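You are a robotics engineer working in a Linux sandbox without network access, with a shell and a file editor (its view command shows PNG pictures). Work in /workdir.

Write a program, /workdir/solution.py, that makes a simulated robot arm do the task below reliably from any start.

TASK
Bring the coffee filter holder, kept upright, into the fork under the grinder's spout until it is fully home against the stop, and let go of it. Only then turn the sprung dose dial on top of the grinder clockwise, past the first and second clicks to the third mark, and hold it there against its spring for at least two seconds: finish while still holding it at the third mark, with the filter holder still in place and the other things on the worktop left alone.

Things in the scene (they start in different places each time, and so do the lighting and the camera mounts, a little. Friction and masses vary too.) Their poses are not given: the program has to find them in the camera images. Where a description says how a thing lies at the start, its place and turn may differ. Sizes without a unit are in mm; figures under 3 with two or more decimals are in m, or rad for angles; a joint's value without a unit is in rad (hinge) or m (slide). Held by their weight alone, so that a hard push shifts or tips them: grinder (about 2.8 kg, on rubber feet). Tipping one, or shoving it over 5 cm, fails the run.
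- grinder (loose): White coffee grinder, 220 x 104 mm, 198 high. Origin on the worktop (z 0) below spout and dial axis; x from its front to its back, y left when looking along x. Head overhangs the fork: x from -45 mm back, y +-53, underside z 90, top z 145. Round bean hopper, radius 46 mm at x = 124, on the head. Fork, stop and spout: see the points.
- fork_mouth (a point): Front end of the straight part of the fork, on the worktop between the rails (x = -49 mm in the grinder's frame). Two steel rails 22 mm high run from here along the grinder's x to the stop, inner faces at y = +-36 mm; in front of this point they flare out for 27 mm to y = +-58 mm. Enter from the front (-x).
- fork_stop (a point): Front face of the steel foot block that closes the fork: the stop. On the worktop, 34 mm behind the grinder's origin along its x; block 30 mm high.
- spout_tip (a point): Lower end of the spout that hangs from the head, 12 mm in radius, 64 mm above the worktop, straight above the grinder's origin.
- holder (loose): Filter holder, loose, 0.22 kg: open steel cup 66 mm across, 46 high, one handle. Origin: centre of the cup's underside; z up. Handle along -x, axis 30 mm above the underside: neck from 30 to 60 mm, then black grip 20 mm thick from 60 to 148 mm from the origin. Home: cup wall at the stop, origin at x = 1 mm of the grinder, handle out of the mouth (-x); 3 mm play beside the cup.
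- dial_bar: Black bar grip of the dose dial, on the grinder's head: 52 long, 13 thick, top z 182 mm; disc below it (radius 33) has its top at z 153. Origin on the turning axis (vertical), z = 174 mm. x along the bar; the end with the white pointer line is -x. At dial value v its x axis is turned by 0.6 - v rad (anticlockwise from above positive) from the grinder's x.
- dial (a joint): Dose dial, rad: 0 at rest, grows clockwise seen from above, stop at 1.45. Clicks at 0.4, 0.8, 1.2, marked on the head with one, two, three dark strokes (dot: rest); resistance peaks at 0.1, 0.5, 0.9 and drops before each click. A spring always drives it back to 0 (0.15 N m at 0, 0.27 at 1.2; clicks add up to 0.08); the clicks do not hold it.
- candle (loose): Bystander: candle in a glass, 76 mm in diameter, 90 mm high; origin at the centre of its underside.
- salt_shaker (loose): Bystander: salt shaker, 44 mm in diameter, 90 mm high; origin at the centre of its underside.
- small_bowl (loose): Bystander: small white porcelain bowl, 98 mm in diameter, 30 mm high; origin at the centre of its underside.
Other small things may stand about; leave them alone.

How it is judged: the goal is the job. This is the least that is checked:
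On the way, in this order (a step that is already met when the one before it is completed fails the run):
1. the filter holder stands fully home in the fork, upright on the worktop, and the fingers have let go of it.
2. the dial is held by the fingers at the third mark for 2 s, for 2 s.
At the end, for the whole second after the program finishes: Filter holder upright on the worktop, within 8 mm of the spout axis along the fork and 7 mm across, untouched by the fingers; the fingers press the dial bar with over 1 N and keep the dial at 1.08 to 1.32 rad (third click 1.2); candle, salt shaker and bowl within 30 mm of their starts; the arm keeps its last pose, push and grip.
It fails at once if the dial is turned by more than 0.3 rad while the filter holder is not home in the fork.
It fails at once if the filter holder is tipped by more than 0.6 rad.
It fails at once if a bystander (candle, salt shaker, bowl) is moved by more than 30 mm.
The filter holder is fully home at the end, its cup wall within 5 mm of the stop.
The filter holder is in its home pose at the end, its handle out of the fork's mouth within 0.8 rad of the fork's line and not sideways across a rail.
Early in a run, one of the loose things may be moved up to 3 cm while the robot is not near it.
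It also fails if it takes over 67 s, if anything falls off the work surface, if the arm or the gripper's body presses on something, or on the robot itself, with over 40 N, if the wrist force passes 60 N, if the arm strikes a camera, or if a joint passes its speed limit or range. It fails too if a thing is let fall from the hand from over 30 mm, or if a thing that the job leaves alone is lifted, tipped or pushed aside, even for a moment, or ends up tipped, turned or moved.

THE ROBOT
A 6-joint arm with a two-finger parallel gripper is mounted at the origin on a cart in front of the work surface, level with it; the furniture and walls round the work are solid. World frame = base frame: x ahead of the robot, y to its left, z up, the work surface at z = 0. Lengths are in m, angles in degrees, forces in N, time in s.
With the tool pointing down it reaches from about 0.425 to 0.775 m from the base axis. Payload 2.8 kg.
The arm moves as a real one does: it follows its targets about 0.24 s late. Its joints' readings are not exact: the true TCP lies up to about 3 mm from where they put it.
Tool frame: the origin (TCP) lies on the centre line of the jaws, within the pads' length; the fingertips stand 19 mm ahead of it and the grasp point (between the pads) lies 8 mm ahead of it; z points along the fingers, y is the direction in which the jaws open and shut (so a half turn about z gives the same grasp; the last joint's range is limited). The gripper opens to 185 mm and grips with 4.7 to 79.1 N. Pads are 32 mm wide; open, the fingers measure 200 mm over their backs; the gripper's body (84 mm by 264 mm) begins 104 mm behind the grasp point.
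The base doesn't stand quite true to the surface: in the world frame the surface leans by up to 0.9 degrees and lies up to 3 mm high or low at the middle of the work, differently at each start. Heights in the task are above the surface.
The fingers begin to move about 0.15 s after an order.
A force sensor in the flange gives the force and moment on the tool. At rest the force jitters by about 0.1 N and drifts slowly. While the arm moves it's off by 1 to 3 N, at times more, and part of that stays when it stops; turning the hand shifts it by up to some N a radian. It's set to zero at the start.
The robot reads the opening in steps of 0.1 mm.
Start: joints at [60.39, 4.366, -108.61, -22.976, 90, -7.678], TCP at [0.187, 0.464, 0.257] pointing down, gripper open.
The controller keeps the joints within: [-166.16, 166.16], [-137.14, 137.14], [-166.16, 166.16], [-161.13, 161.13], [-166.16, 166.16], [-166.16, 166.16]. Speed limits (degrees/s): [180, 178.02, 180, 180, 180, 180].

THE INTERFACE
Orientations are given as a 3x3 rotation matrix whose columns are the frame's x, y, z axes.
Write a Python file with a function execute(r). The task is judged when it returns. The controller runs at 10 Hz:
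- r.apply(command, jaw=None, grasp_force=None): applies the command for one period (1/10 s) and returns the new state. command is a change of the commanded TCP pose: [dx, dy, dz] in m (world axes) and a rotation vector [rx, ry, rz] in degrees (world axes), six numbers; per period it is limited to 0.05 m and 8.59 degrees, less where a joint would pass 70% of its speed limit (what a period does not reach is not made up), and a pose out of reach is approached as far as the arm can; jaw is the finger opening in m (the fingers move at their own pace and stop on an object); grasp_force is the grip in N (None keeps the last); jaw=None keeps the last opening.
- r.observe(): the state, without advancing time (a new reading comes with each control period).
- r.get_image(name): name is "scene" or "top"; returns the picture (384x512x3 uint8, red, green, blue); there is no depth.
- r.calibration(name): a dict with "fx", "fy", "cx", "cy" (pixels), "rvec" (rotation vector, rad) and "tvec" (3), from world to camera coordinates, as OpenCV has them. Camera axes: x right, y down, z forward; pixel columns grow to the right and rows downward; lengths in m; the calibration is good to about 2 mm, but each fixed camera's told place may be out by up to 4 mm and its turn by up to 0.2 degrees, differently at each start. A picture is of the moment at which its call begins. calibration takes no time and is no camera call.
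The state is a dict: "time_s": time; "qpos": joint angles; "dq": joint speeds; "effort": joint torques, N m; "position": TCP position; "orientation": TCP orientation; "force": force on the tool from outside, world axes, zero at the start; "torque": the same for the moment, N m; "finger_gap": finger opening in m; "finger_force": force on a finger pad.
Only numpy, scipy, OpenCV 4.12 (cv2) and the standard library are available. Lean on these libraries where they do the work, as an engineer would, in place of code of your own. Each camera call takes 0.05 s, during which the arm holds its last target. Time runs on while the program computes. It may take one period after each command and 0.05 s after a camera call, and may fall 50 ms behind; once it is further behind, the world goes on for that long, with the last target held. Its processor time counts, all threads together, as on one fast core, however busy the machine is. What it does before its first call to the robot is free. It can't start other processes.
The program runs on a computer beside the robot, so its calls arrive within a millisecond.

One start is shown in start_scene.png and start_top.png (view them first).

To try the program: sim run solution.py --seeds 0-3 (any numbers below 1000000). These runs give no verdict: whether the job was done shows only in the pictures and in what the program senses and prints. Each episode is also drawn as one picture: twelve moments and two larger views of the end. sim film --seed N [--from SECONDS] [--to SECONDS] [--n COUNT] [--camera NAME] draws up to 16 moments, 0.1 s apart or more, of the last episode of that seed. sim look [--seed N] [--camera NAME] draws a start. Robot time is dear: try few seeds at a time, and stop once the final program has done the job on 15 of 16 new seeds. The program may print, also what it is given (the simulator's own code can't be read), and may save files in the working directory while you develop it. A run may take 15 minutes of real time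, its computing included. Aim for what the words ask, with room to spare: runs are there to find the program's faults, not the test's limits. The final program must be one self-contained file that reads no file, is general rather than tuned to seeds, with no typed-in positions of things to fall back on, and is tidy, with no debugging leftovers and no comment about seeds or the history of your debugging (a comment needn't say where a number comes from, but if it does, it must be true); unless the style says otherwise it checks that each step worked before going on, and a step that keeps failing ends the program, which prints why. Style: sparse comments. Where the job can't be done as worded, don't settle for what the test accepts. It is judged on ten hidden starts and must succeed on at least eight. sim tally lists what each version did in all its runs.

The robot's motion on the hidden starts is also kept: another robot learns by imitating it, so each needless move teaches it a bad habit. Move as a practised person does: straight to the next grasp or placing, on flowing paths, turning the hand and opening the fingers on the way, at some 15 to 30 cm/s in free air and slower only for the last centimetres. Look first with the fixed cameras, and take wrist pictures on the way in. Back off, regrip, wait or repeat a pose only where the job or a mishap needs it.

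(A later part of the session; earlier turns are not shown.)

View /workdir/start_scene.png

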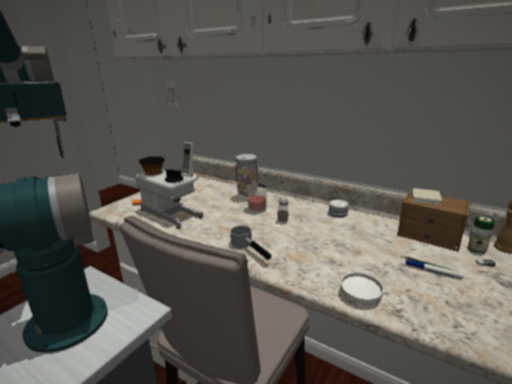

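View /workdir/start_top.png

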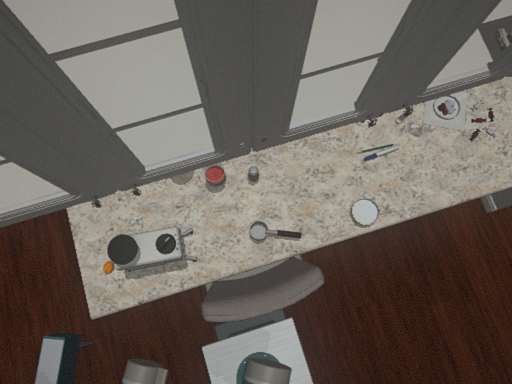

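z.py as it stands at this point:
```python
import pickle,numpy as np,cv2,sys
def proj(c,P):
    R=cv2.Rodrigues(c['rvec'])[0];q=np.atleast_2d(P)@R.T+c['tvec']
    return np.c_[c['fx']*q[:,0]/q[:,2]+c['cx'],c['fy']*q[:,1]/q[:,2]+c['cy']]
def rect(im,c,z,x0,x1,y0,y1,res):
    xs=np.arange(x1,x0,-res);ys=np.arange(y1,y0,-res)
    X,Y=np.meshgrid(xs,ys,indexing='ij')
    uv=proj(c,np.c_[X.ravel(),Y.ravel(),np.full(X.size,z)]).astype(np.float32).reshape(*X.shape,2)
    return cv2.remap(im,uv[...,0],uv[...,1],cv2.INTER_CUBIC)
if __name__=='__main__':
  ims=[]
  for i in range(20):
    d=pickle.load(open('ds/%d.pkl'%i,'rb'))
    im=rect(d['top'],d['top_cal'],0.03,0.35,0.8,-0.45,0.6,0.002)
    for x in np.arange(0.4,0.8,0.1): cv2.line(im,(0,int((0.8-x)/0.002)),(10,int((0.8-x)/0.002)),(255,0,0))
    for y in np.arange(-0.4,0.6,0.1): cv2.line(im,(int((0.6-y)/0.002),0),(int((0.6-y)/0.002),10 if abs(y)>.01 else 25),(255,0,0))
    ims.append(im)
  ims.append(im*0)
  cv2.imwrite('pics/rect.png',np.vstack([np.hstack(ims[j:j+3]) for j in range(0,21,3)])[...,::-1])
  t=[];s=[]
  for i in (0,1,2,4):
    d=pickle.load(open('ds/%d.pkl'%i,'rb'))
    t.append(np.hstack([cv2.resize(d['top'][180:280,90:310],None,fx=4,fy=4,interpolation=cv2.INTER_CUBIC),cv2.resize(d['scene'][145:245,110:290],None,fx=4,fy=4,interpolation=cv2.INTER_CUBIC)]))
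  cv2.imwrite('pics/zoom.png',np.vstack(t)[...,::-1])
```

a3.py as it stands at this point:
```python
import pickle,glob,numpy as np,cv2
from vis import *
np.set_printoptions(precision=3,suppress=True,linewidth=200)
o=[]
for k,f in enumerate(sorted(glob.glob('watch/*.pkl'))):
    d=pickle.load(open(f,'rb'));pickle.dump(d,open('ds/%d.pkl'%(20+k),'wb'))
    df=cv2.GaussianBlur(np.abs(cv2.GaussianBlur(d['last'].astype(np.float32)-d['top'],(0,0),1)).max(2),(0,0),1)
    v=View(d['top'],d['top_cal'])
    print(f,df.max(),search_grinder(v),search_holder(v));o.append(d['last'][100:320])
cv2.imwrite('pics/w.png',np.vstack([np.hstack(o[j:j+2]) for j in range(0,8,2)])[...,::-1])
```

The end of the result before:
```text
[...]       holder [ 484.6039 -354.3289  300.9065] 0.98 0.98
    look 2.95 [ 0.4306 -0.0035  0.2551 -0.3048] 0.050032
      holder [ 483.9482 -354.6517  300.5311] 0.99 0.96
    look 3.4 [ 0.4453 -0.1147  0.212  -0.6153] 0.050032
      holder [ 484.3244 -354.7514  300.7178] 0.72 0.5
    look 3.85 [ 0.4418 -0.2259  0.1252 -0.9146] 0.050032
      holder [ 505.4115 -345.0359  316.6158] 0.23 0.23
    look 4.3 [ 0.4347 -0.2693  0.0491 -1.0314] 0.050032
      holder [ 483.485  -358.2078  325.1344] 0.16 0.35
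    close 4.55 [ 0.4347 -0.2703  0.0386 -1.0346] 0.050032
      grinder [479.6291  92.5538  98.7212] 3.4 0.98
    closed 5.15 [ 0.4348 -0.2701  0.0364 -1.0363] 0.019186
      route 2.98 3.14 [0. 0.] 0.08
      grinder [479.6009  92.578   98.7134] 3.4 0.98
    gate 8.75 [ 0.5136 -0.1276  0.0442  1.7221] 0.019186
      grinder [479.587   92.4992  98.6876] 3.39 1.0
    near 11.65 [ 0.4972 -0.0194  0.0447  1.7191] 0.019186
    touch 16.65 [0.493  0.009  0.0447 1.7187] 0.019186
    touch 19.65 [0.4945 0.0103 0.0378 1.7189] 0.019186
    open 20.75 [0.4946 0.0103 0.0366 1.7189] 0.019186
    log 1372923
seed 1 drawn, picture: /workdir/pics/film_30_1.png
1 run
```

```bash
cd /workdir; cat > show.py <<'E'
import pickle,sys,numpy as np
np.set_printoptions(precision=1,suppress=True,linewidth=220,floatmode='fixed',sign=' ')
d=pickle.load(open('logs/%s.pkl'%sys.argv[1],'rb'));a,b=map(float,sys.argv[2:4]);k=int(sys.argv[4]) if len(sys.argv)>4 else 1
P=d['ims'][0][1]['position'].copy()
for n,(c,j,g,s) in enumerate(d['log']):
    P=P+c[:3]
    if a<=s['time_s']<=b and n%k==0:
        O=s['orientation']*[1,-1,-1]
        print('%.2f'%s['time_s'],'cmd',P*1e3,'pos',s['position']*1e3,'yaw %.1f'%(s['qpos'][0]-s['qpos'][5]),'F',O.T@s['force'],'T',np.array2string(O.T@s['torque'],precision=2),'gap %.1f %.0f'%(s['finger_gap']*1e3,s['finger_force']))
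E
python3 show.py 1372923 4.2 6.2; python3 show.py 1372923 8.2 21; sim film --seed 1 --from 5 --to 21 --n 12
```

View /workdir/pics/film_30_1.png

```text
4.20 cmd [ 434.3 -270.1   35.3] pos [ 435.6 -267.4   60.6] yaw -58.7 F [-9.0 -6.7 -0.3] T [-0.10 -0.00 -0.14] gap 50.0 0
4.30 cmd [ 434.3 -270.1   35.0] pos [ 434.7 -269.3   49.1] yaw -59.1 F [-10.1  -5.7  -0.2] T [-0.08  0.07 -0.17] gap 50.0 0
4.45 cmd [ 434.3 -270.1   35.0] pos [ 434.5 -270.1   40.7] yaw -59.3 F [-9.2 -6.3 -0.4] T [-0.03  0.03 -0.13] gap 50.0 0
4.55 cmd [ 434.3 -270.1   35.0] pos [ 434.7 -270.3   38.6] yaw -59.3 F [-10.0  -5.3  -0.2] T [-0.04  0.03 -0.13] gap 50.0 0
4.65 cmd [ 434.3 -270.1   35.0] pos [ 434.7 -270.3   37.6] yaw -59.3 F [-9.4 -6.2  0.6] T [-0.05  0.03 -0.15] gap 50.0 0
4.75 cmd [ 434.3 -270.1   35.0] pos [ 434.7 -270.2   36.9] yaw -59.3 F [-10.3  -5.4   0.4] T [-0.06  0.04 -0.14] gap 45.9 0
4.85 cmd [ 434.3 -270.1   35.0] pos [ 434.6 -270.2   36.5] yaw -59.3 F [-9.7 -5.2  0.8] T [-0.07 -0.01 -0.15] gap 29.7 0
4.95 cmd [ 434.3 -270.1   35.0] pos [ 434.9 -270.1   36.5] yaw -59.4 F [-10.1  -4.4   2.6] T [ 0.41 -0.12  0.03] gap 19.2 60
5.05 cmd [ 434.3 -270.1   35.0] pos [ 434.9 -270.1   36.5] yaw -59.4 F [-9.5 -5.9  1.8] T [ 0.06 -0.32 -0.13] gap 19.2 60
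5.15 cmd [ 434.3 -270.1   35.0] pos [ 434.8 -270.1   36.4] yaw -59.4 F [-9.8 -5.4  4.3] T [ 0.05 -0.35 -0.12] gap 19.2 60
5.30 cmd [ 434.3 -270.1   36.1] pos [ 434.8 -270.1   36.3] yaw -59.4 F [-9.4 -4.9  4.7] T [ 0.17 -0.48 -0.10] gap 19.2 60
5.40 cmd [ 434.3 -270.1   42.5] pos [ 434.8 -270.1   36.3] yaw -59.4 F [-9.4 -5.0  4.9] T [ 0.16 -0.48 -0.10] gap 19.2 60
5.50 cmd [ 434.7 -269.3   54.7] pos [ 434.0 -269.6   36.5] yaw -59.3 F [-7.9 -5.4  2.8] T [ 0.24 -0.75 -0.12] gap 19.2 60
5.60 cmd [ 436.0 -266.9   68.2] pos [ 431.6 -267.7   40.2] yaw -59.0 F [-10.9  -6.3  -3.2] T [-0.05  0.14 -0.15] gap 19.2 60
5.70 cmd [ 438.4 -262.6   77.2] pos [ 430.7 -266.4   49.1] yaw -57.9 F [-9.5 -6.8 -3.6] T [-0.13  0.28 -0.16] gap 19.2 60
5.80 cmd [ 441.6 -256.8   79.9] pos [ 432.7 -265.0   60.7] yaw -55.4 F [-9.1 -5.5 -3.0] T [-0.12  0.26 -0.15] gap 19.2 60
5.90 cmd [ 445.1 -250.5   80.0] pos [ 435.3 -261.8   69.8] yaw -51.2 F [-10.7  -5.4  -2.0] T [-0.10  0.26 -0.15] gap 19.2 60
6.00 cmd [ 448.6 -244.2   80.0] pos [ 438.1 -256.9   74.5] yaw -45.7 F [-9.4 -6.0 -1.9] T [-0.07  0.26 -0.14] gap 19.2 60
6.10 cmd [ 452.1 -237.9   80.0] pos [ 441.0 -250.9   76.3] yaw -39.4 F [-10.3  -3.7  -3.1] T [-0.06  0.30 -0.11] gap 19.2 60
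6.20 cmd [ 455.6 -231.6   80.0] pos [ 444.2 -244.8   76.8] yaw -32.7 F [-10.8  -2.5  -2.0] T [-0.06  0.28 -0.10] gap 19.2 60
8.20 cmd [ 513.3 -127.8   43.0] pos [ 511.8 -130.2   54.8] yaw 96.6 F [ 3.6 -2.7 -3.3] T [-0.01  0.26 -0.01] gap 19.2 60
8.35 cmd [ 513.3 -127.8   43.0] pos [ 512.6 -128.7   47.0] yaw 98.0 F [ 2.4 -1.8 -3.0] T [ 0.00  0.25  0.01] gap 19.2 60
8.45 cmd [ 513.3 -127.8   43.0] pos [ 513.0 -128.2   45.3] yaw 98.4 F [ 3.1 -2.8 -3.4] T [ 0.02  0.25 -0.03] gap 19.2 60
8.55 cmd [ 513.3 -127.8   43.0] pos [ 513.4 -128.0   44.8] yaw 98.6 F [ 3.0 -2.4 -1.9] T [-0.00  0.24 -0.01] gap 19.2 60
8.65 cmd [ 513.3 -127.8   43.0] pos [ 513.6 -127.8   44.5] yaw 98.6 F [ 2.9 -2.3 -2.4] T [ 0.01  0.25 -0.02] gap 19.2 60
8.75 cmd [ 513.3 -127.8   43.0] pos [ 513.6 -127.6   44.2] yaw 98.7 F [ 2.8 -2.5 -2.1] T [-0.01  0.24 -0.02] gap 19.2 60
8.95 cmd [ 513.2 -127.6   43.0] pos [ 513.5 -127.5   43.9] yaw 98.7 F [ 2.9 -2.3 -2.1] T [ 0.00  0.26 -0.02] gap 19.2 60
9.05 cmd [ 513.0 -126.4   43.0] pos [ 513.5 -127.5   43.9] yaw 98.7 F [ 2.8 -2.4 -2.2] T [-0.01  0.23 -0.03] gap 19.2 60
9.15 cmd [ 512.6 -123.4   43.0] pos [ 513.4 -127.0   43.8] yaw 98.7 F [ 2.1 -2.8 -1.6] T [ 0.01  0.28 -0.02] gap 19.2 60
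9.25 cmd [ 511.9 -118.7   43.0] pos [ 513.1 -125.7   43.5] yaw 98.8 F [ 2.7 -3.0 -2.2] T [ 0.01  0.29 -0.01] gap 19.2 60
9.35 cmd [ 511.0 -113.0   43.0] pos [ 512.4 -122.9   42.8] yaw 98.8 F [ 2.3 -2.5 -2.1] T [ 0.01  0.28 -0.04] gap 19.2 60
9.45 cmd [ 510.1 -107.1   43.0] pos [ 511.4 -118.6   41.8] yaw 98.7 F [ 2.1 -2.9 -2.5] T [-0.00  0.28 -0.03] gap 19.2 60
9.55 cmd [ 509.2 -101.1   43.0] pos [ 510.5 -113.4   41.7] yaw 98.7 F [ 3.1 -3.2 -2.5] T [ 0.02  0.28 -0.01] gap 19.2 60
9.65 cmd [508.3 -95.2  43.0] pos [ 510.1 -107.9   42.6] yaw 98.7 F [ 2.0 -3.2 -2.1] T [-0.00  0.25 -0.05] gap 19.2 60
9.75 cmd [507.4 -89.3  43.0] pos [ 509.5 -102.2   43.2] yaw 98.7 F [ 2.8 -2.2 -1.4] T [ 0.00  0.24 -0.01] gap 19.2 60
9.85 cmd [506.5 -83.3  43.0] pos [508.7 -96.4  43.5] yaw 98.7 F [ 2.3 -2.3 -2.4] T [ 0.02  0.27 -0.03] gap 19.2 60
9.95 cmd [505.5 -77.4  43.0] pos [507.8 -90.5  43.6] yaw 98.7 F [ 2.0 -2.7 -3.2] T [-0.00  0.28 -0.06] gap 19.2 60
10.05 cmd [504.6 -71.5  43.0] pos [506.9 -84.6  43.7] yaw 98.7 F [ 2.7 -3.9 -1.7] T [ 0.01  0.25 -0.04] gap 19.2 60
10.15 cmd [503.7 -65.6  43.0] pos [506.1 -78.7  43.7] yaw 98.7 F [ 2.4 -3.4 -1.7] T [ 0.01  0.26 -0.04] gap 19.2 60
10.25 cmd [502.8 -59.6  43.0] pos [505.2 -72.8  43.8] yaw 98.7 F [ 2.5 -2.5 -2.6] T [ 0.03  0.25 -0.01] gap 19.2 60
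10.35 cmd [501.9 -53.7  43.0] pos [504.3 -66.9  43.8] yaw 98.7 F [ 1.8 -2.6 -2.0] T [ 0.02  0.23 -0.04] gap 19.2 60
10.45 cmd [501.0 -47.8  43.0] pos [503.4 -61.0  43.8] yaw 98.7 F [ 3.0 -3.2 -1.4] T [ 0.02  0.26 -0.05] gap 19.2 60
10.55 cmd [500.1 -41.8  43.0] pos [502.4 -55.0  43.8] yaw 98.7 F [ 2.1 -2.6 -3.2] T [ 0.01  0.26 -0.02] gap 19.2 60
10.65 cmd [499.2 -35.9  43.0] pos [501.5 -49.1  43.8] yaw 98.7 F [ 2.7 -2.7 -2.6] T [-0.00  0.25 -0.02] gap 19.2 60
10.75 cmd [498.3 -30.0  43.0] pos [500.6 -43.2  43.8] yaw 98.7 F [ 2.4 -2.8 -2.9] T [-0.00  0.26 -0.03] gap 19.2 60
10.85 cmd [497.4 -24.3  43.0] pos [499.7 -37.3  43.8] yaw 98.7 F [ 3.5 -2.6 -2.3] T [ 0.00  0.25 -0.02] gap 19.2 60
10.95 cmd [496.8 -19.9  43.0] pos [498.8 -31.4  43.8] yaw 98.7 F [ 3.1 -2.6 -2.2] T [ 0.01  0.25 -0.02] gap 19.2 60
11.05 cmd [496.3 -17.3  43.0] pos [498.7 -28.9  44.6] yaw 98.6 F [-11.5  -1.7  -0.7] T [ 0.32  3.60  0.17] gap 19.2 60
11.15 cmd [496.2 -16.2  43.0] pos [498.1 -25.2  44.7] yaw 98.5 F [-10.1  -2.4  -2.0] T [ 0.15  3.10  0.07] gap 19.2 60
11.25 cmd [496.2 -16.1  43.0] pos [497.6 -22.3  44.7] yaw 98.5 F [-9.6 -2.3 -1.9] T [ 0.08  3.07  0.05] gap 19.2 60
11.35 cmd [496.2 -16.1  43.0] pos [497.4 -20.6  44.7] yaw 98.5 F [-9.4 -3.1 -2.0] T [ 0.05  3.10  0.04] gap 19.2 60
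11.45 cmd [496.2 -16.1  43.0] pos [497.3 -19.8  44.7] yaw 98.5 F [-10.1  -2.9  -1.5] T [ 0.07  3.15  0.03] gap 19.2 60
11.55 cmd [496.2 -16.1  43.0] pos [497.2 -19.5  44.7] yaw 98.5 F [-10.1  -3.2  -1.3] T [ 0.08  3.17  0.05] gap 19.2 60
11.65 cmd [496.2 -16.1  43.0] pos [497.2 -19.4  44.7] yaw 98.5 F [-10.3  -3.0  -1.7] T [ 0.09  3.17  0.06] gap 19.2 60
11.75 cmd [496.1 -15.5  43.0] pos [497.2 -19.4  44.7] yaw 98.5 F [-10.1  -3.0  -1.6] T [ 0.09  3.21  0.04] gap 19.2 60
11.85 cmd [496.0 -14.9  43.0] pos [497.2 -19.2  44.7] yaw 98.5 F [-11.0  -2.5  -1.3] T [ 0.10  3.21  0.04] gap 19.2 60
11.95 cmd [495.9 -14.3  43.0] pos [497.1 -18.8  44.7] yaw 98.5 F [-10.8  -2.5  -1.6] T [ 0.08  3.19  0.05] gap 19.2 60
12.05 cmd [495.8 -13.8  43.0] pos [497.0 -18.3  44.7] yaw 98.5 F [-10.9  -2.6  -1.4] T [ 0.06  3.19  0.05] gap 19.2 60
12.15 cmd [495.7 -13.2  43.0] pos [497.0 -17.8  44.7] yaw 98.5 F [-10.5  -2.7  -1.7] T [ 0.04  3.19  0.03] gap 19.2 60
12.25 cmd [495.6 -12.6  43.0] pos [496.9 -17.2  44.7] yaw 98.5 F [-10.0  -2.8  -1.4] T [ 0.05  3.18  0.04] gap 19.2 60
12.35 cmd [495.5 -12.0  43.0] pos [496.8 -16.6  44.7] yaw 98.5 F [-10.7  -2.6  -1.2] T [ 0.07  3.17  0.03] gap 19.2 60
12.45 cmd [495.5 -11.4  43.0] pos [496.7 -16.0  44.7] yaw 98.5 F [-10.3  -2.3  -0.7] T [ 0.05  3.18  0.04] gap 19.2 60
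12.55 cmd [495.4 -10.8  43.0] pos [496.6 -15.4  44.7] yaw 98.5 F [-10.0  -2.5  -0.6] T [ 0.04  3.18  0.02] gap 19.2 60
12.65 cmd [495.3 -10.2  43.0] pos [496.5 -14.8  44.7] yaw 98.5 F [-9.1 -2.3 -0.3] T [ 0.03  3.16  0.04] gap 19.2 60
12.75 cmd [495.2  -9.6  43.0] pos [496.5 -14.2  44.7] yaw 98.5 F [-9.6 -1.6 -0.8] T [ 0.05  3.17  0.03] gap 19.2 60
12.85 cmd [495.1  -9.0  43.0] pos [496.4 -13.6  44.7] yaw 98.5 F [-9.3 -2.8 -1.1] T [ 0.04  3.18  0.02] gap 19.2 60
12.95 cmd [495.0  -8.4  43.0] pos [496.3 -13.0  44.7] yaw 98.5 F [-9.5 -2.5 -0.9] T [ 0.05  3.18  0.02] gap 19.2 60
13.05 cmd [494.9  -7.8  43.0] pos [496.2 -12.4  44.7] yaw 98.5 F [-10.1  -2.4  -1.0] T [ 0.03  3.18  0.03] gap 19.2 60
13.15 cmd [494.8  -7.2  43.0] pos [496.1 -11.8  44.7] yaw 98.5 F [-10.3  -2.2  -1.2] T [ 0.02  3.17  0.01] gap 19.2 60
13.25 cmd [494.7  -6.6  43.0] pos [496.0 -11.3  44.7] yaw 98.5 F [-9.6 -2.9 -1.0] T [ 0.02  3.18  0.01] gap 19.2 60
13.35 cmd [494.6  -6.0  43.0] pos [495.9 -10.7  44.7] yaw 98.5 F [-9.7 -3.2 -1.0] T [ 0.02  3.18  0.01] gap 19.2 60
13.45 cmd [494.5  -5.5  43.0] pos [495.8 -10.1  44.7] yaw 98.5 F [-10.2  -3.0  -0.8] T [ 0.03  3.17  0.01] gap 19.2 60
13.55 cmd [494.5  -4.9  43.0] pos [495.8  -9.5  44.7] yaw 98.5 F [-9.6 -3.3 -1.3] T [ 0.02  3.19 -0.02] gap 19.2 60
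13.65 cmd [494.4  -4.3  43.0] pos [495.7  -8.9  44.7] yaw 98.5 F [-9.9 -3.2 -1.6] T [ 0.02  3.17  0.00] gap 19.2 60
13.75 cmd [494.3  -3.7  43.0] pos [495.6  -8.3  44.7] yaw 98.5 F [-9.5 -3.0 -1.6] T [ 0.03  3.18  0.02] gap 19.2 60
13.85 cmd [494.2  -3.1  43.0] pos [495.5  -7.7  44.7] yaw 98.5 F [-9.2 -3.0 -2.3] T [ 0.02  3.18 -0.00] gap 19.2 60
13.95 cmd [494.1  -2.5  43.0] pos [495.4  -7.1  44.7] yaw 98.5 F [-9.5 -2.4 -2.2] T [ 0.04  3.18  0.01] gap 19.2 60
14.05 cmd [494.0  -1.9  43.0] pos [495.3  -6.5  44.7] yaw 98.5 F [-9.6 -3.0 -1.5] T [ 0.02  3.17  0.00] gap 19.2 60
14.15 cmd [493.9  -1.3  43.0] pos [495.2  -5.9  44.7] yaw 98.5 F [-9.8 -3.0 -1.6] T [ 0.03  3.19 -0.01] gap 19.2 60
14.25 cmd [493.8  -0.7  43.0] pos [495.1  -5.3  44.7] yaw 98.5 F [-9.7 -3.0 -1.0] T [-0.00  3.18  0.01] gap 19.2 60
14.35 cmd [493.7  -0.1  43.0] pos [495.1  -4.7  44.7] yaw 98.5 F [-10.0  -2.5  -1.4] T [ 0.02  3.18  0.01] gap 19.2 60
14.45 cmd [ 493.6    0.5   43.0] pos [495.0  -4.1  44.7] yaw 98.5 F [-9.5 -1.6 -1.9] T [ 0.03  3.19  0.02] gap 19.2 60
14.55 cmd [ 493.5    1.1   43.0] pos [494.9  -3.5  44.7] yaw 98.5 F [-9.5 -2.4 -2.0] T [ 0.03  3.18  0.01] gap 19.2 60
14.65 cmd [ 493.5    1.7   43.0] pos [494.8  -2.9  44.7] yaw 98.5 F [-9.8 -2.6 -1.5] T [ 0.01  3.18  0.02] gap 19.2 60
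14.75 cmd [ 493.4    2.3   43.0] pos [494.7  -2.3  44.7] yaw 98.5 F [-10.1  -3.0  -1.6] T [ 0.02  3.18 -0.00] gap 19.2 60
14.85 cmd [ 493.3    2.9   43.0] pos [494.6  -1.7  44.7] yaw 98.5 F [-9.3 -2.6 -1.3] T [ 0.03  3.17 -0.00] gap 19.2 60
14.95 cmd [ 493.2    3.4   43.0] pos [494.5  -1.1  44.7] yaw 98.5 F [-9.5 -2.3 -1.4] T [ 0.03  3.18  0.02] gap 19.2 60
15.05 cmd [ 493.1    4.0   43.0] pos [494.4  -0.6  44.7] yaw 98.5 F [-9.6 -2.0 -1.6] T [ 0.02  3.18  0.01] gap 19.2 60
15.15 cmd [ 493.0    4.6   43.0] pos [ 494.3    0.0   44.7] yaw 98.5 F [-10.8  -2.0  -1.5] T [ 0.00  3.18  0.02] gap 19.2 60
15.25 cmd [ 492.9    5.2   43.0] pos [ 494.2    0.6   44.7] yaw 98.5 F [-9.9 -2.7 -2.3] T [ 0.03  3.19 -0.01] gap 19.2 60
15.35 cmd [ 492.8    5.8   43.0] pos [ 494.2    1.2   44.7] yaw 98.5 F [-10.3  -2.9  -1.6] T [ 0.01  3.19 -0.02] gap 19.2 60
15.45 cmd [ 492.7    6.4   43.0] pos [ 494.1    1.8   44.7] yaw 98.5 F [-10.6  -2.9  -1.5] T [ 0.02  3.18 -0.00] gap 19.2 60
15.55 cmd [ 492.6    7.0   43.0] pos [ 494.0    2.4   44.7] yaw 98.5 F [-10.2  -2.6  -1.9] T [ 0.02  3.18 -0.01] gap 19.2 60
15.65 cmd [ 492.5    7.6   43.0] pos [ 493.9    3.0   44.7] yaw 98.5 F [-10.4  -2.3  -2.2] T [ 0.02  3.20  0.01] gap 19.2 60
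15.75 cmd [ 492.5    8.2   43.0] pos [ 493.8    3.6   44.7] yaw 98.5 F [-9.5 -1.9 -1.9] T [ 0.02  3.19 -0.01] gap 19.2 60
15.85 cmd [ 492.4    8.8   43.0] pos [ 493.7    4.2   44.7] yaw 98.5 F [-9.6 -2.1 -1.7] T [ 0.01  3.19  0.01] gap 19.2 60
15.95 cmd [ 492.3    9.4   43.0] pos [ 493.6    4.8   44.7] yaw 98.5 F [-10.0  -1.8  -1.8] T [ 0.01  3.19  0.01] gap 19.2 60
16.05 cmd [ 492.2   10.0   43.0] pos [ 493.5    5.4   44.7] yaw 98.5 F [-9.9 -1.7 -1.3] T [ 0.01  3.18  0.02] gap 19.2 60
16.15 cmd [ 492.1   10.6   43.0] pos [ 493.4    6.0   44.7] yaw 98.5 F [-10.4  -2.4  -1.5] T [ 0.02  3.19  0.01] gap 19.2 60
16.25 cmd [ 492.0   11.2   43.0] pos [ 493.3    6.6   44.7] yaw 98.5 F [-10.1  -2.0  -1.3] T [ 0.01  3.18  0.02] gap 19.2 60
16.35 cmd [ 491.9   11.7   43.0] pos [ 493.3    7.2   44.7] yaw 98.5 F [-10.3  -2.2  -1.5] T [ 0.01  3.19  0.01] gap 19.2 60
16.45 cmd [ 491.8   12.3   43.0] pos [ 493.2    7.8   44.7] yaw 98.5 F [-10.2  -2.7  -1.4] T [ 0.02  3.18 -0.02] gap 19.2 60
16.55 cmd [ 491.7   12.9   43.0] pos [ 493.1    8.4   44.7] yaw 98.5 F [-9.6 -2.1 -1.3] T [-0.01  3.15 -0.01] gap 19.2 60
16.65 cmd [ 491.6   13.5   43.0] pos [ 493.0    9.0   44.7] yaw 98.5 F [-9.5 -2.4 -1.0] T [ 0.03  3.17 -0.01] gap 19.2 60
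16.75 cmd [ 491.6   13.5   43.0] pos [ 492.9    9.5   44.7] yaw 98.5 F [-9.6 -1.9 -0.7] T [ 0.02  3.16  0.02] gap 19.2 60
16.85 cmd [ 491.6   13.5   43.0] pos [ 492.8   10.0   44.7] yaw 98.5 F [-9.6 -2.2 -1.2] T [-0.00  3.15 -0.01] gap 19.2 60
16.95 cmd [ 491.6   13.5   43.0] pos [ 492.8   10.2   44.7] yaw 98.5 F [-10.1  -1.9  -1.3] T [ 0.02  3.16 -0.00] gap 19.2 60
17.05 cmd [ 491.6   13.5   43.0] pos [ 492.8   10.3   44.7] yaw 98.5 F [-10.0  -2.2  -1.0] T [ 0.02  3.17  0.00] gap 19.2 60
17.15 cmd [ 491.6   13.5   43.0] pos [ 492.8   10.3   44.7] yaw 98.5 F [-9.9 -2.4 -1.2] T [ 0.01  3.17 -0.01] gap 19.2 60
17.25 cmd [ 491.9   12.0   43.0] pos [ 492.8   10.3   44.7] yaw 98.5 F [-9.8 -2.4 -1.2] T [ 0.02  3.15  0.00] gap 19.2 60
17.35 cmd [ 491.9   12.0   43.0] pos [ 492.8   10.3   44.7] yaw 98.5 F [-9.7 -2.2 -1.5] T [ 0.02  3.16  0.01] gap 19.2 60
17.45 cmd [ 491.9   12.0   43.0] pos [ 492.8   10.3   44.7] yaw 98.5 F [-9.5 -2.1 -0.9] T [ 0.02  3.16  0.01] gap 19.2 60
17.55 cmd [ 491.9   12.0   43.0] pos [ 492.8   10.3   44.7] yaw 98.5 F [-9.9 -2.1 -1.1] T [ 0.01  3.17  0.01] gap 19.2 60
17.65 cmd [ 491.9   12.0   43.0] pos [ 492.8   10.3   44.7] yaw 98.5 F [-9.9 -2.1 -1.3] T [ 0.02  3.16  0.02] gap 19.2 60
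17.75 cmd [ 491.9   12.0   43.0] pos [ 492.8   10.3   44.7] yaw 98.5 F [-10.2  -2.5  -0.9] T [ 0.01  3.18 -0.00] gap 19.2 60
17.85 cmd [ 491.9   12.0   42.4] pos [ 492.8   10.3   44.7] yaw 98.5 F [-9.7 -2.4 -1.0] T [ 0.01  3.17  0.01] gap 19.2 60
17.95 cmd [ 491.9   12.0   41.8] pos [ 492.8   10.3   44.7] yaw 98.5 F [-9.6 -2.1 -1.2] T [ 0.02  3.17  0.01] gap 19.2 60
18.05 cmd [ 491.9   12.0   41.2] pos [ 493.1   10.4   44.9] yaw 98.5 F [-7.3 -1.2 -1.7] T [ 0.27  2.65  0.14] gap 19.2 60
18.15 cmd [ 491.9   12.0   40.6] pos [ 493.3   10.4   45.1] yaw 98.5 F [-6.3 -1.1 -2.1] T [ 0.36  2.32  0.21] gap 19.2 60
18.25 cmd [ 491.9   12.0   40.0] pos [ 493.4   10.4   45.2] yaw 98.5 F [-6.0 -1.5 -1.6] T [ 0.33  2.12  0.17] gap 19.2 60
18.35 cmd [ 491.9   12.0   39.4] pos [ 493.5   10.4   44.8] yaw 98.5 F [-5.8 -1.4 -1.0] T [ 0.30  2.05  0.17] gap 19.2 60
18.45 cmd [ 491.9   12.0   38.8] pos [ 493.7   10.4   44.3] yaw 98.5 F [-5.2 -0.7 -0.9] T [ 0.24  1.99  0.12] gap 19.2 60
18.55 cmd [ 491.9   12.0   38.2] pos [ 493.8   10.4   43.8] yaw 98.5 F [-5.0 -1.6 -0.9] T [ 0.17  1.87  0.07] gap 19.2 60
18.65 cmd [ 491.9   12.0   37.6] pos [ 493.9   10.4   43.3] yaw 98.5 F [-4.9 -2.4 -0.9] T [ 0.09  1.84  0.04] gap 19.2 60
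18.75 cmd [ 491.9   12.0   37.0] pos [ 493.9   10.4   42.7] yaw 98.5 F [-5.5 -2.8 -0.9] T [ 0.05  1.87  0.02] gap 19.2 60
18.85 cmd [ 491.9   12.0   36.4] pos [ 494.0   10.3   42.2] yaw 98.5 F [-5.4 -3.3 -0.7] T [ 0.04  1.89  0.00] gap 19.2 60
18.95 cmd [ 491.9   12.0   35.8] pos [ 494.0   10.3   41.6] yaw 98.5 F [-6.1 -3.1 -1.1] T [ 0.04  1.92 -0.02] gap 19.2 60
19.05 cmd [ 491.9   12.0   35.2] pos [ 494.0   10.3   41.0] yaw 98.5 F [-5.9 -2.9 -1.1] T [ 0.02  1.98 -0.00] gap 19.2 60
19.15 cmd [ 491.9   12.0   34.6] pos [ 494.1   10.3   40.4] yaw 98.5 F [-6.5 -2.4 -0.9] T [ 0.03  2.01  0.00] gap 19.2 60
19.25 cmd [ 491.9   12.0   34.0] pos [ 494.1   10.3   39.8] yaw 98.5 F [-6.6 -2.8  0.1] T [ 0.03  2.05 -0.02] gap 19.2 60
19.35 cmd [ 491.9   12.0   33.4] pos [ 494.2   10.3   39.3] yaw 98.5 F [-6.2 -3.2 -0.3] T [ 0.08  2.01  0.02] gap 19.2 60
19.45 cmd [ 491.9   12.0   32.8] pos [ 494.3   10.3   38.8] yaw 98.5 F [-7.3 -2.6  1.1] T [ 0.17  1.93  0.06] gap 19.2 60
19.55 cmd [ 491.9   12.0   32.2] pos [ 494.4   10.3   38.3] yaw 98.5 F [-6.5 -2.4  2.0] T [ 0.31  1.80  0.09] gap 19.2 60
19.65 cmd [ 491.9   12.0   31.6] pos [ 494.5   10.3   37.8] yaw 98.5 F [-6.2 -1.8  3.4] T [ 0.41  1.67  0.15] gap 19.2 60
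19.75 cmd [ 491.9   12.0   31.6] pos [ 494.6   10.3   37.3] yaw 98.5 F [-7.1 -0.9  4.2] T [ 0.53  1.69  0.20] gap 19.2 60
19.85 cmd [ 491.9   12.0   31.6] pos [ 494.7   10.3   37.0] yaw 98.5 F [-7.2 -1.0  4.9] T [ 0.57  1.60  0.21] gap 19.2 60
19.95 cmd [ 491.9   12.0   31.6] pos [ 494.6   10.3   36.7] yaw 98.5 F [-8.8 -0.7  4.6] T [ 0.63  2.07  0.28] gap 19.2 60
20.05 cmd [ 491.9   12.0   31.6] pos [ 494.6   10.3   36.6] yaw 98.5 F [-8.6 -0.1  4.4] T [ 0.71  2.00  0.30] gap 19.2 60
20.15 cmd [ 491.9   12.0   31.6] pos [ 494.6   10.3   36.6] yaw 98.5 F [-8.7 -0.1  4.2] T [ 0.71  2.00  0.31] gap 19.2 60
20.25 cmd [ 491.9   12.0   33.1] pos [ 494.6   10.3   36.6] yaw 98.5 F [-8.8 -0.4  4.5] T [ 0.71  1.98  0.32] gap 19.2 60
20.35 cmd [ 491.9   12.0   33.1] pos [ 494.6   10.3   36.6] yaw 98.5 F [-8.8 -0.4  4.4] T [ 0.71  1.99  0.31] gap 19.2 60
20.45 cmd [ 491.9   12.0   33.1] pos [ 494.6   10.3   36.6] yaw 98.5 F [-8.5 -0.4  4.3] T [ 0.70  1.99  0.30] gap 19.2 60
20.55 cmd [ 491.9   12.0   33.1] pos [ 494.7   10.3   36.6] yaw 98.5 F [-8.7 -0.2  4.2] T [ 0.72  1.98  0.32] gap 19.2 60
20.65 cmd [ 491.9   12.0   33.1] pos [ 494.6   10.3   36.6] yaw 98.5 F [-8.6 -0.3  4.2] T [ 0.71  2.00  0.30] gap 19.2 60
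20.75 cmd [ 491.9   12.0   33.1] pos [ 494.6   10.3   36.6] yaw 98.5 F [-8.8 -0.3  4.3] T [ 0.70  1.99  0.32] gap 19.2 60
20.85 cmd [ 491.9   12.0   33.1] pos [ 494.6   10.3   36.6] yaw 98.5 F [-8.7 -0.1  4.4] T [ 0.71  1.97  0.31] gap 19.2 60
20.95 cmd [ 491.9   12.0   33.1] pos [ 494.6   11.7   36.5] yaw 98.5 F [ 2.3 -3.3  0.3] T [-0.06 -0.04 -0.03] gap 23.3 0
picture: /workdir/pics/part_0_1.png
```

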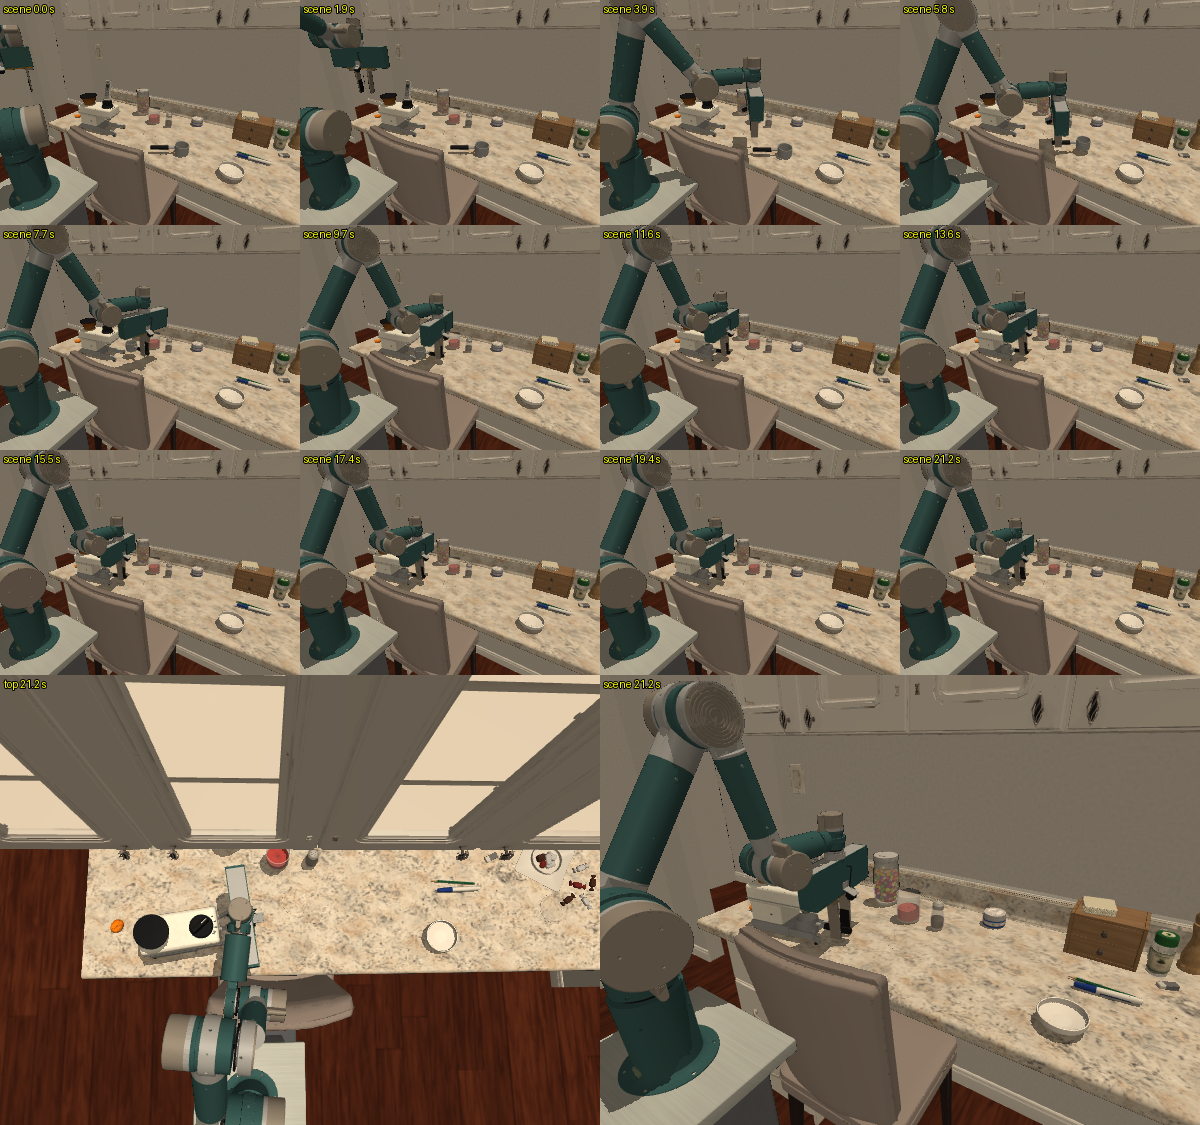

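```bash
cd /workdir; cat > ims.py <<'E'
import pickle,sys,numpy as np,cv2
from z import proj,rect
d=pickle.load(open('logs/%s.pkl'%sys.argv[1],'rb'))
o=[]
idx=[int(a) for a in sys.argv[2].split(',')] if len(sys.argv)>2 else range(len(d['ims']))
for k in idx:
    n,s0,s,im=d['ims'][k]
    if n=='top': a=rect(im,d['top'],0.03,0.33,0.65-1e-6,-0.45,0.33-1e-6,0.001)[:320,:780].copy()
    else: a=cv2.resize(im[160:270,110:378],(780,320),interpolation=cv2.INTER_CUBIC)
    cv2.putText(a,'%d %.2f'%(k,s['time_s']),(5,20),0,.7,(255,0,0),2);o.append(a)
if len(o)%2:o.append(o[0]*0)
cv2.imwrite('pics/w.png',np.vstack([np.hstack(o[j:j+2]) for j in range(0,len(o),2)])[...,::-1]);print(len(d['ims']))
E
python3 ims.py 1372923 0,8,9,10,11,13,14,15,16,1
```

View /workdir/pics/w.png

```text
17
```

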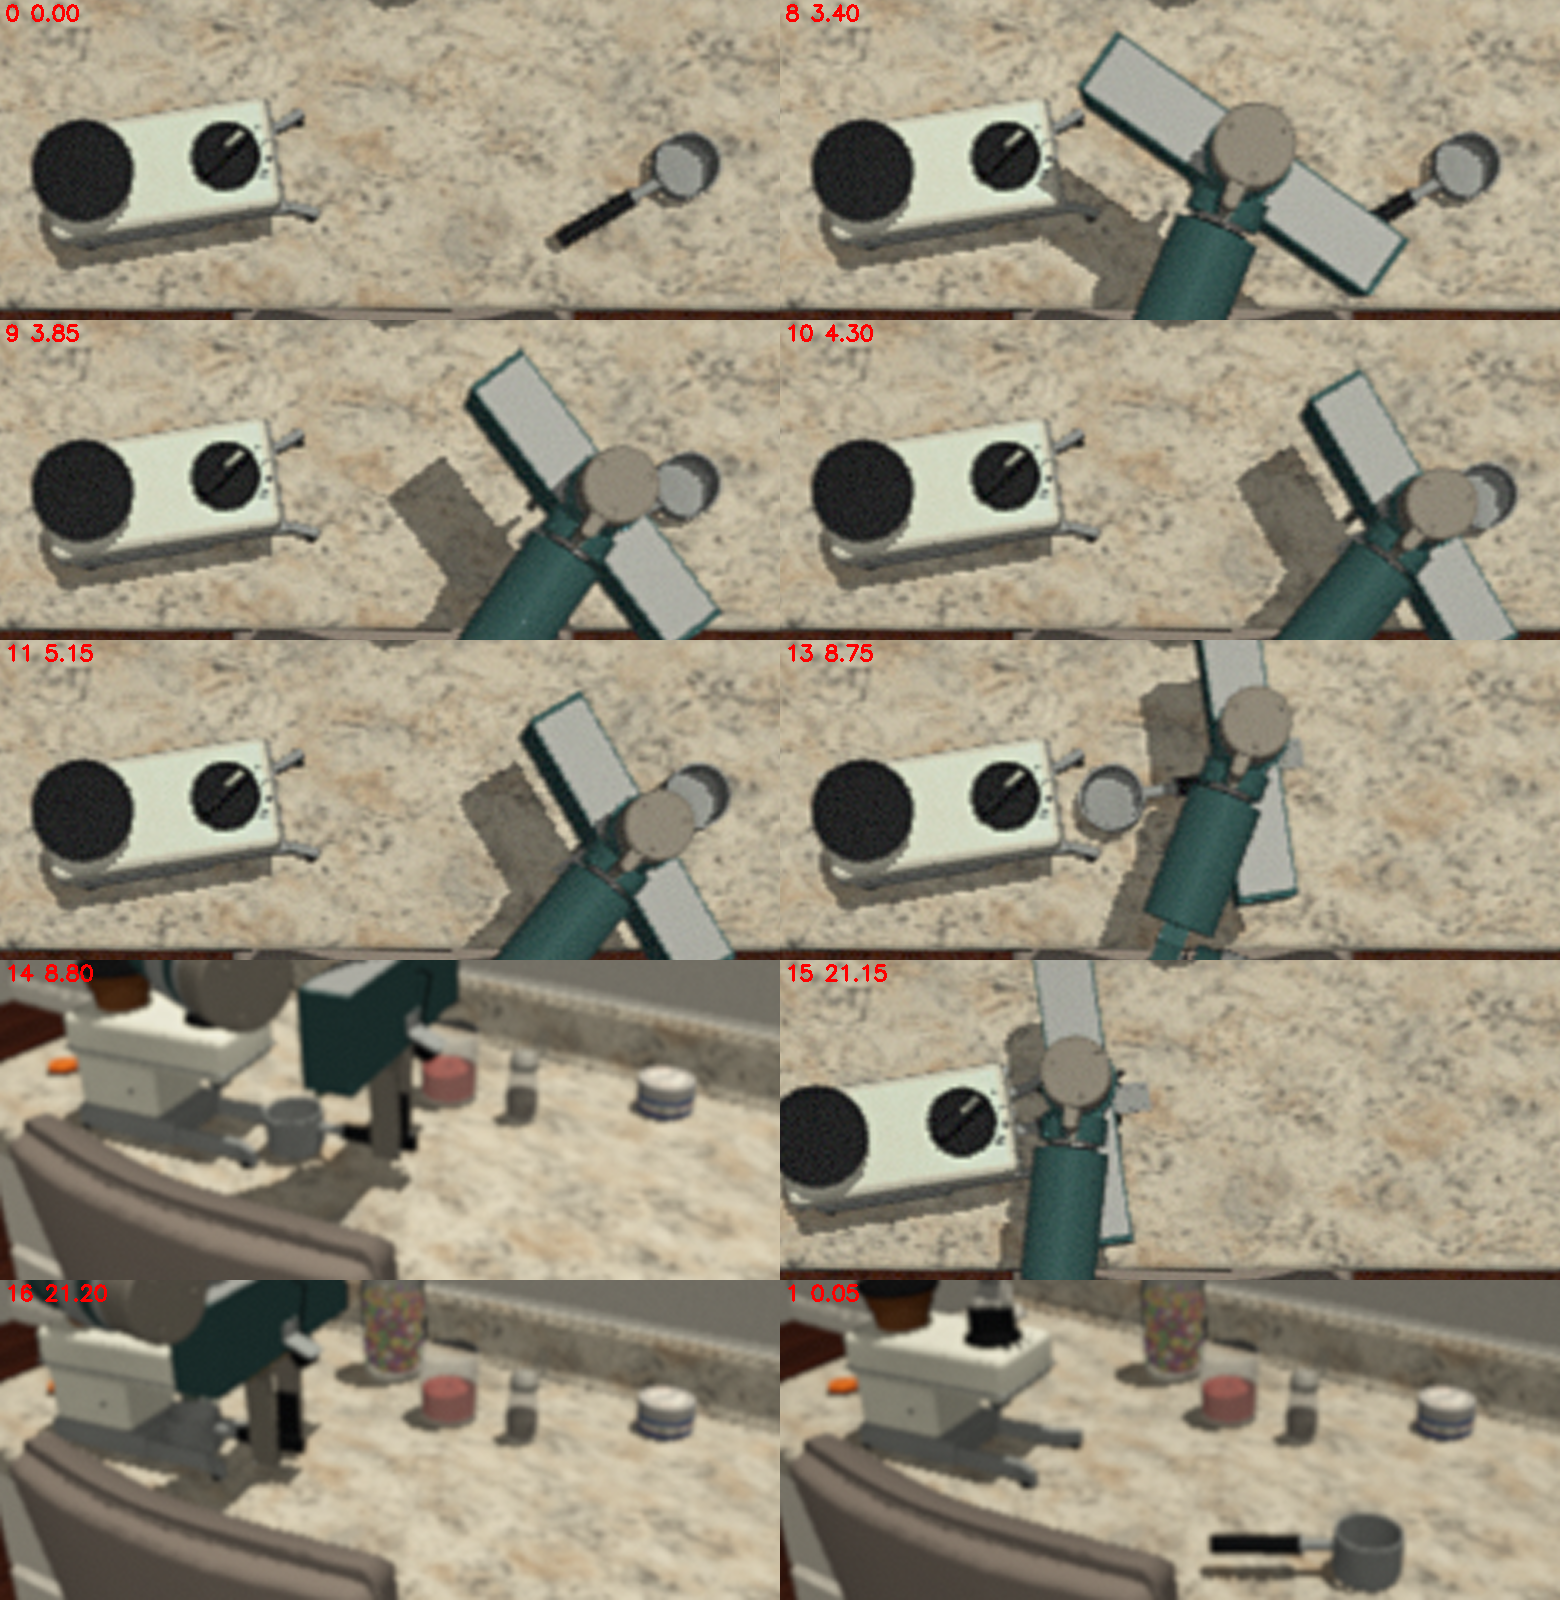

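```bash
cd /workdir; python3 show.py 1372923 3.3 4.4; sim film --seed 1 --from 3.5 --to 5.0 --n 16; sim tally
```

```text
3.30 cmd [ 443.3 -150.4  180.8] pos [444.0 -88.2 230.4] yaw -31.1 F [-10.0  -2.4   0.3] T [-0.00  0.06 -0.10] gap 50.0 0
3.40 cmd [ 442.5 -179.0  158.8] pos [ 445.3 -114.7  212.0] yaw -35.3 F [-9.0 -3.2  1.0] T [-0.01  0.04 -0.09] gap 50.0 0
3.55 cmd [ 440.8 -207.8  136.8] pos [ 444.7 -154.0  181.4] yaw -41.4 F [-9.8 -3.2 -1.3] T [-0.10  0.02 -0.10] gap 50.0 0
3.65 cmd [ 438.5 -234.6  114.2] pos [ 444.2 -176.7  164.9] yaw -45.0 F [-10.7  -3.8  -0.5] T [-0.03  0.07 -0.12] gap 50.0 0
3.75 cmd [ 436.2 -254.8   90.5] pos [ 443.6 -201.6  146.6] yaw -48.7 F [-9.1 -2.8  0.0] T [-0.03  0.04 -0.10] gap 50.0 0
3.85 cmd [ 434.8 -266.1   68.0] pos [ 441.8 -225.9  125.2] yaw -52.4 F [-9.1 -4.3 -0.3] T [-0.09 -0.01 -0.11] gap 50.0 0
4.00 cmd [ 434.3 -269.9   50.2] pos [ 437.8 -252.6   91.9] yaw -56.5 F [-9.9 -5.7 -2.2] T [-0.12 -0.02 -0.11] gap 50.0 0
4.10 cmd [ 434.3 -270.1   39.5] pos [ 436.4 -262.3   75.3] yaw -57.9 F [-9.7 -6.1 -0.4] T [-0.09 -0.02 -0.14] gap 50.0 0
4.20 cmd [ 434.3 -270.1   35.3] pos [ 435.6 -267.4   60.6] yaw -58.7 F [-9.0 -6.7 -0.3] T [-0.10 -0.00 -0.14] gap 50.0 0
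4.30 cmd [ 434.3 -270.1   35.0] pos [ 434.7 -269.3   49.1] yaw -59.1 F [-10.1  -5.7  -0.2] T [-0.08  0.07 -0.17] gap 50.0 0
picture: /workdir/pics/part_1_1.png
version 1, grab.py: 20 runs, on seeds 0-19; peak wrist force 0 N, highest fall 0 mm, largest shift of a thing to be left alone 0 mm
version 2, t1.py: 1 runs, on seeds 3; peak wrist force 1 N, highest fall 0 mm, largest shift of a thing to be left alone 0 mm
version 3, w.py: 8 runs, on seeds 20-27; peak wrist force 0 N, highest fall 0 mm, largest shift of a thing to be left alone 0 mm
version 4, dev.py: 1 runs, on seeds 1; peak wrist force 13 N, highest fall 0 mm, largest shift of a thing to be left alone 0 mm
The program as it stands hasn't run.
```

View /workdir/pics/part_1_1.png

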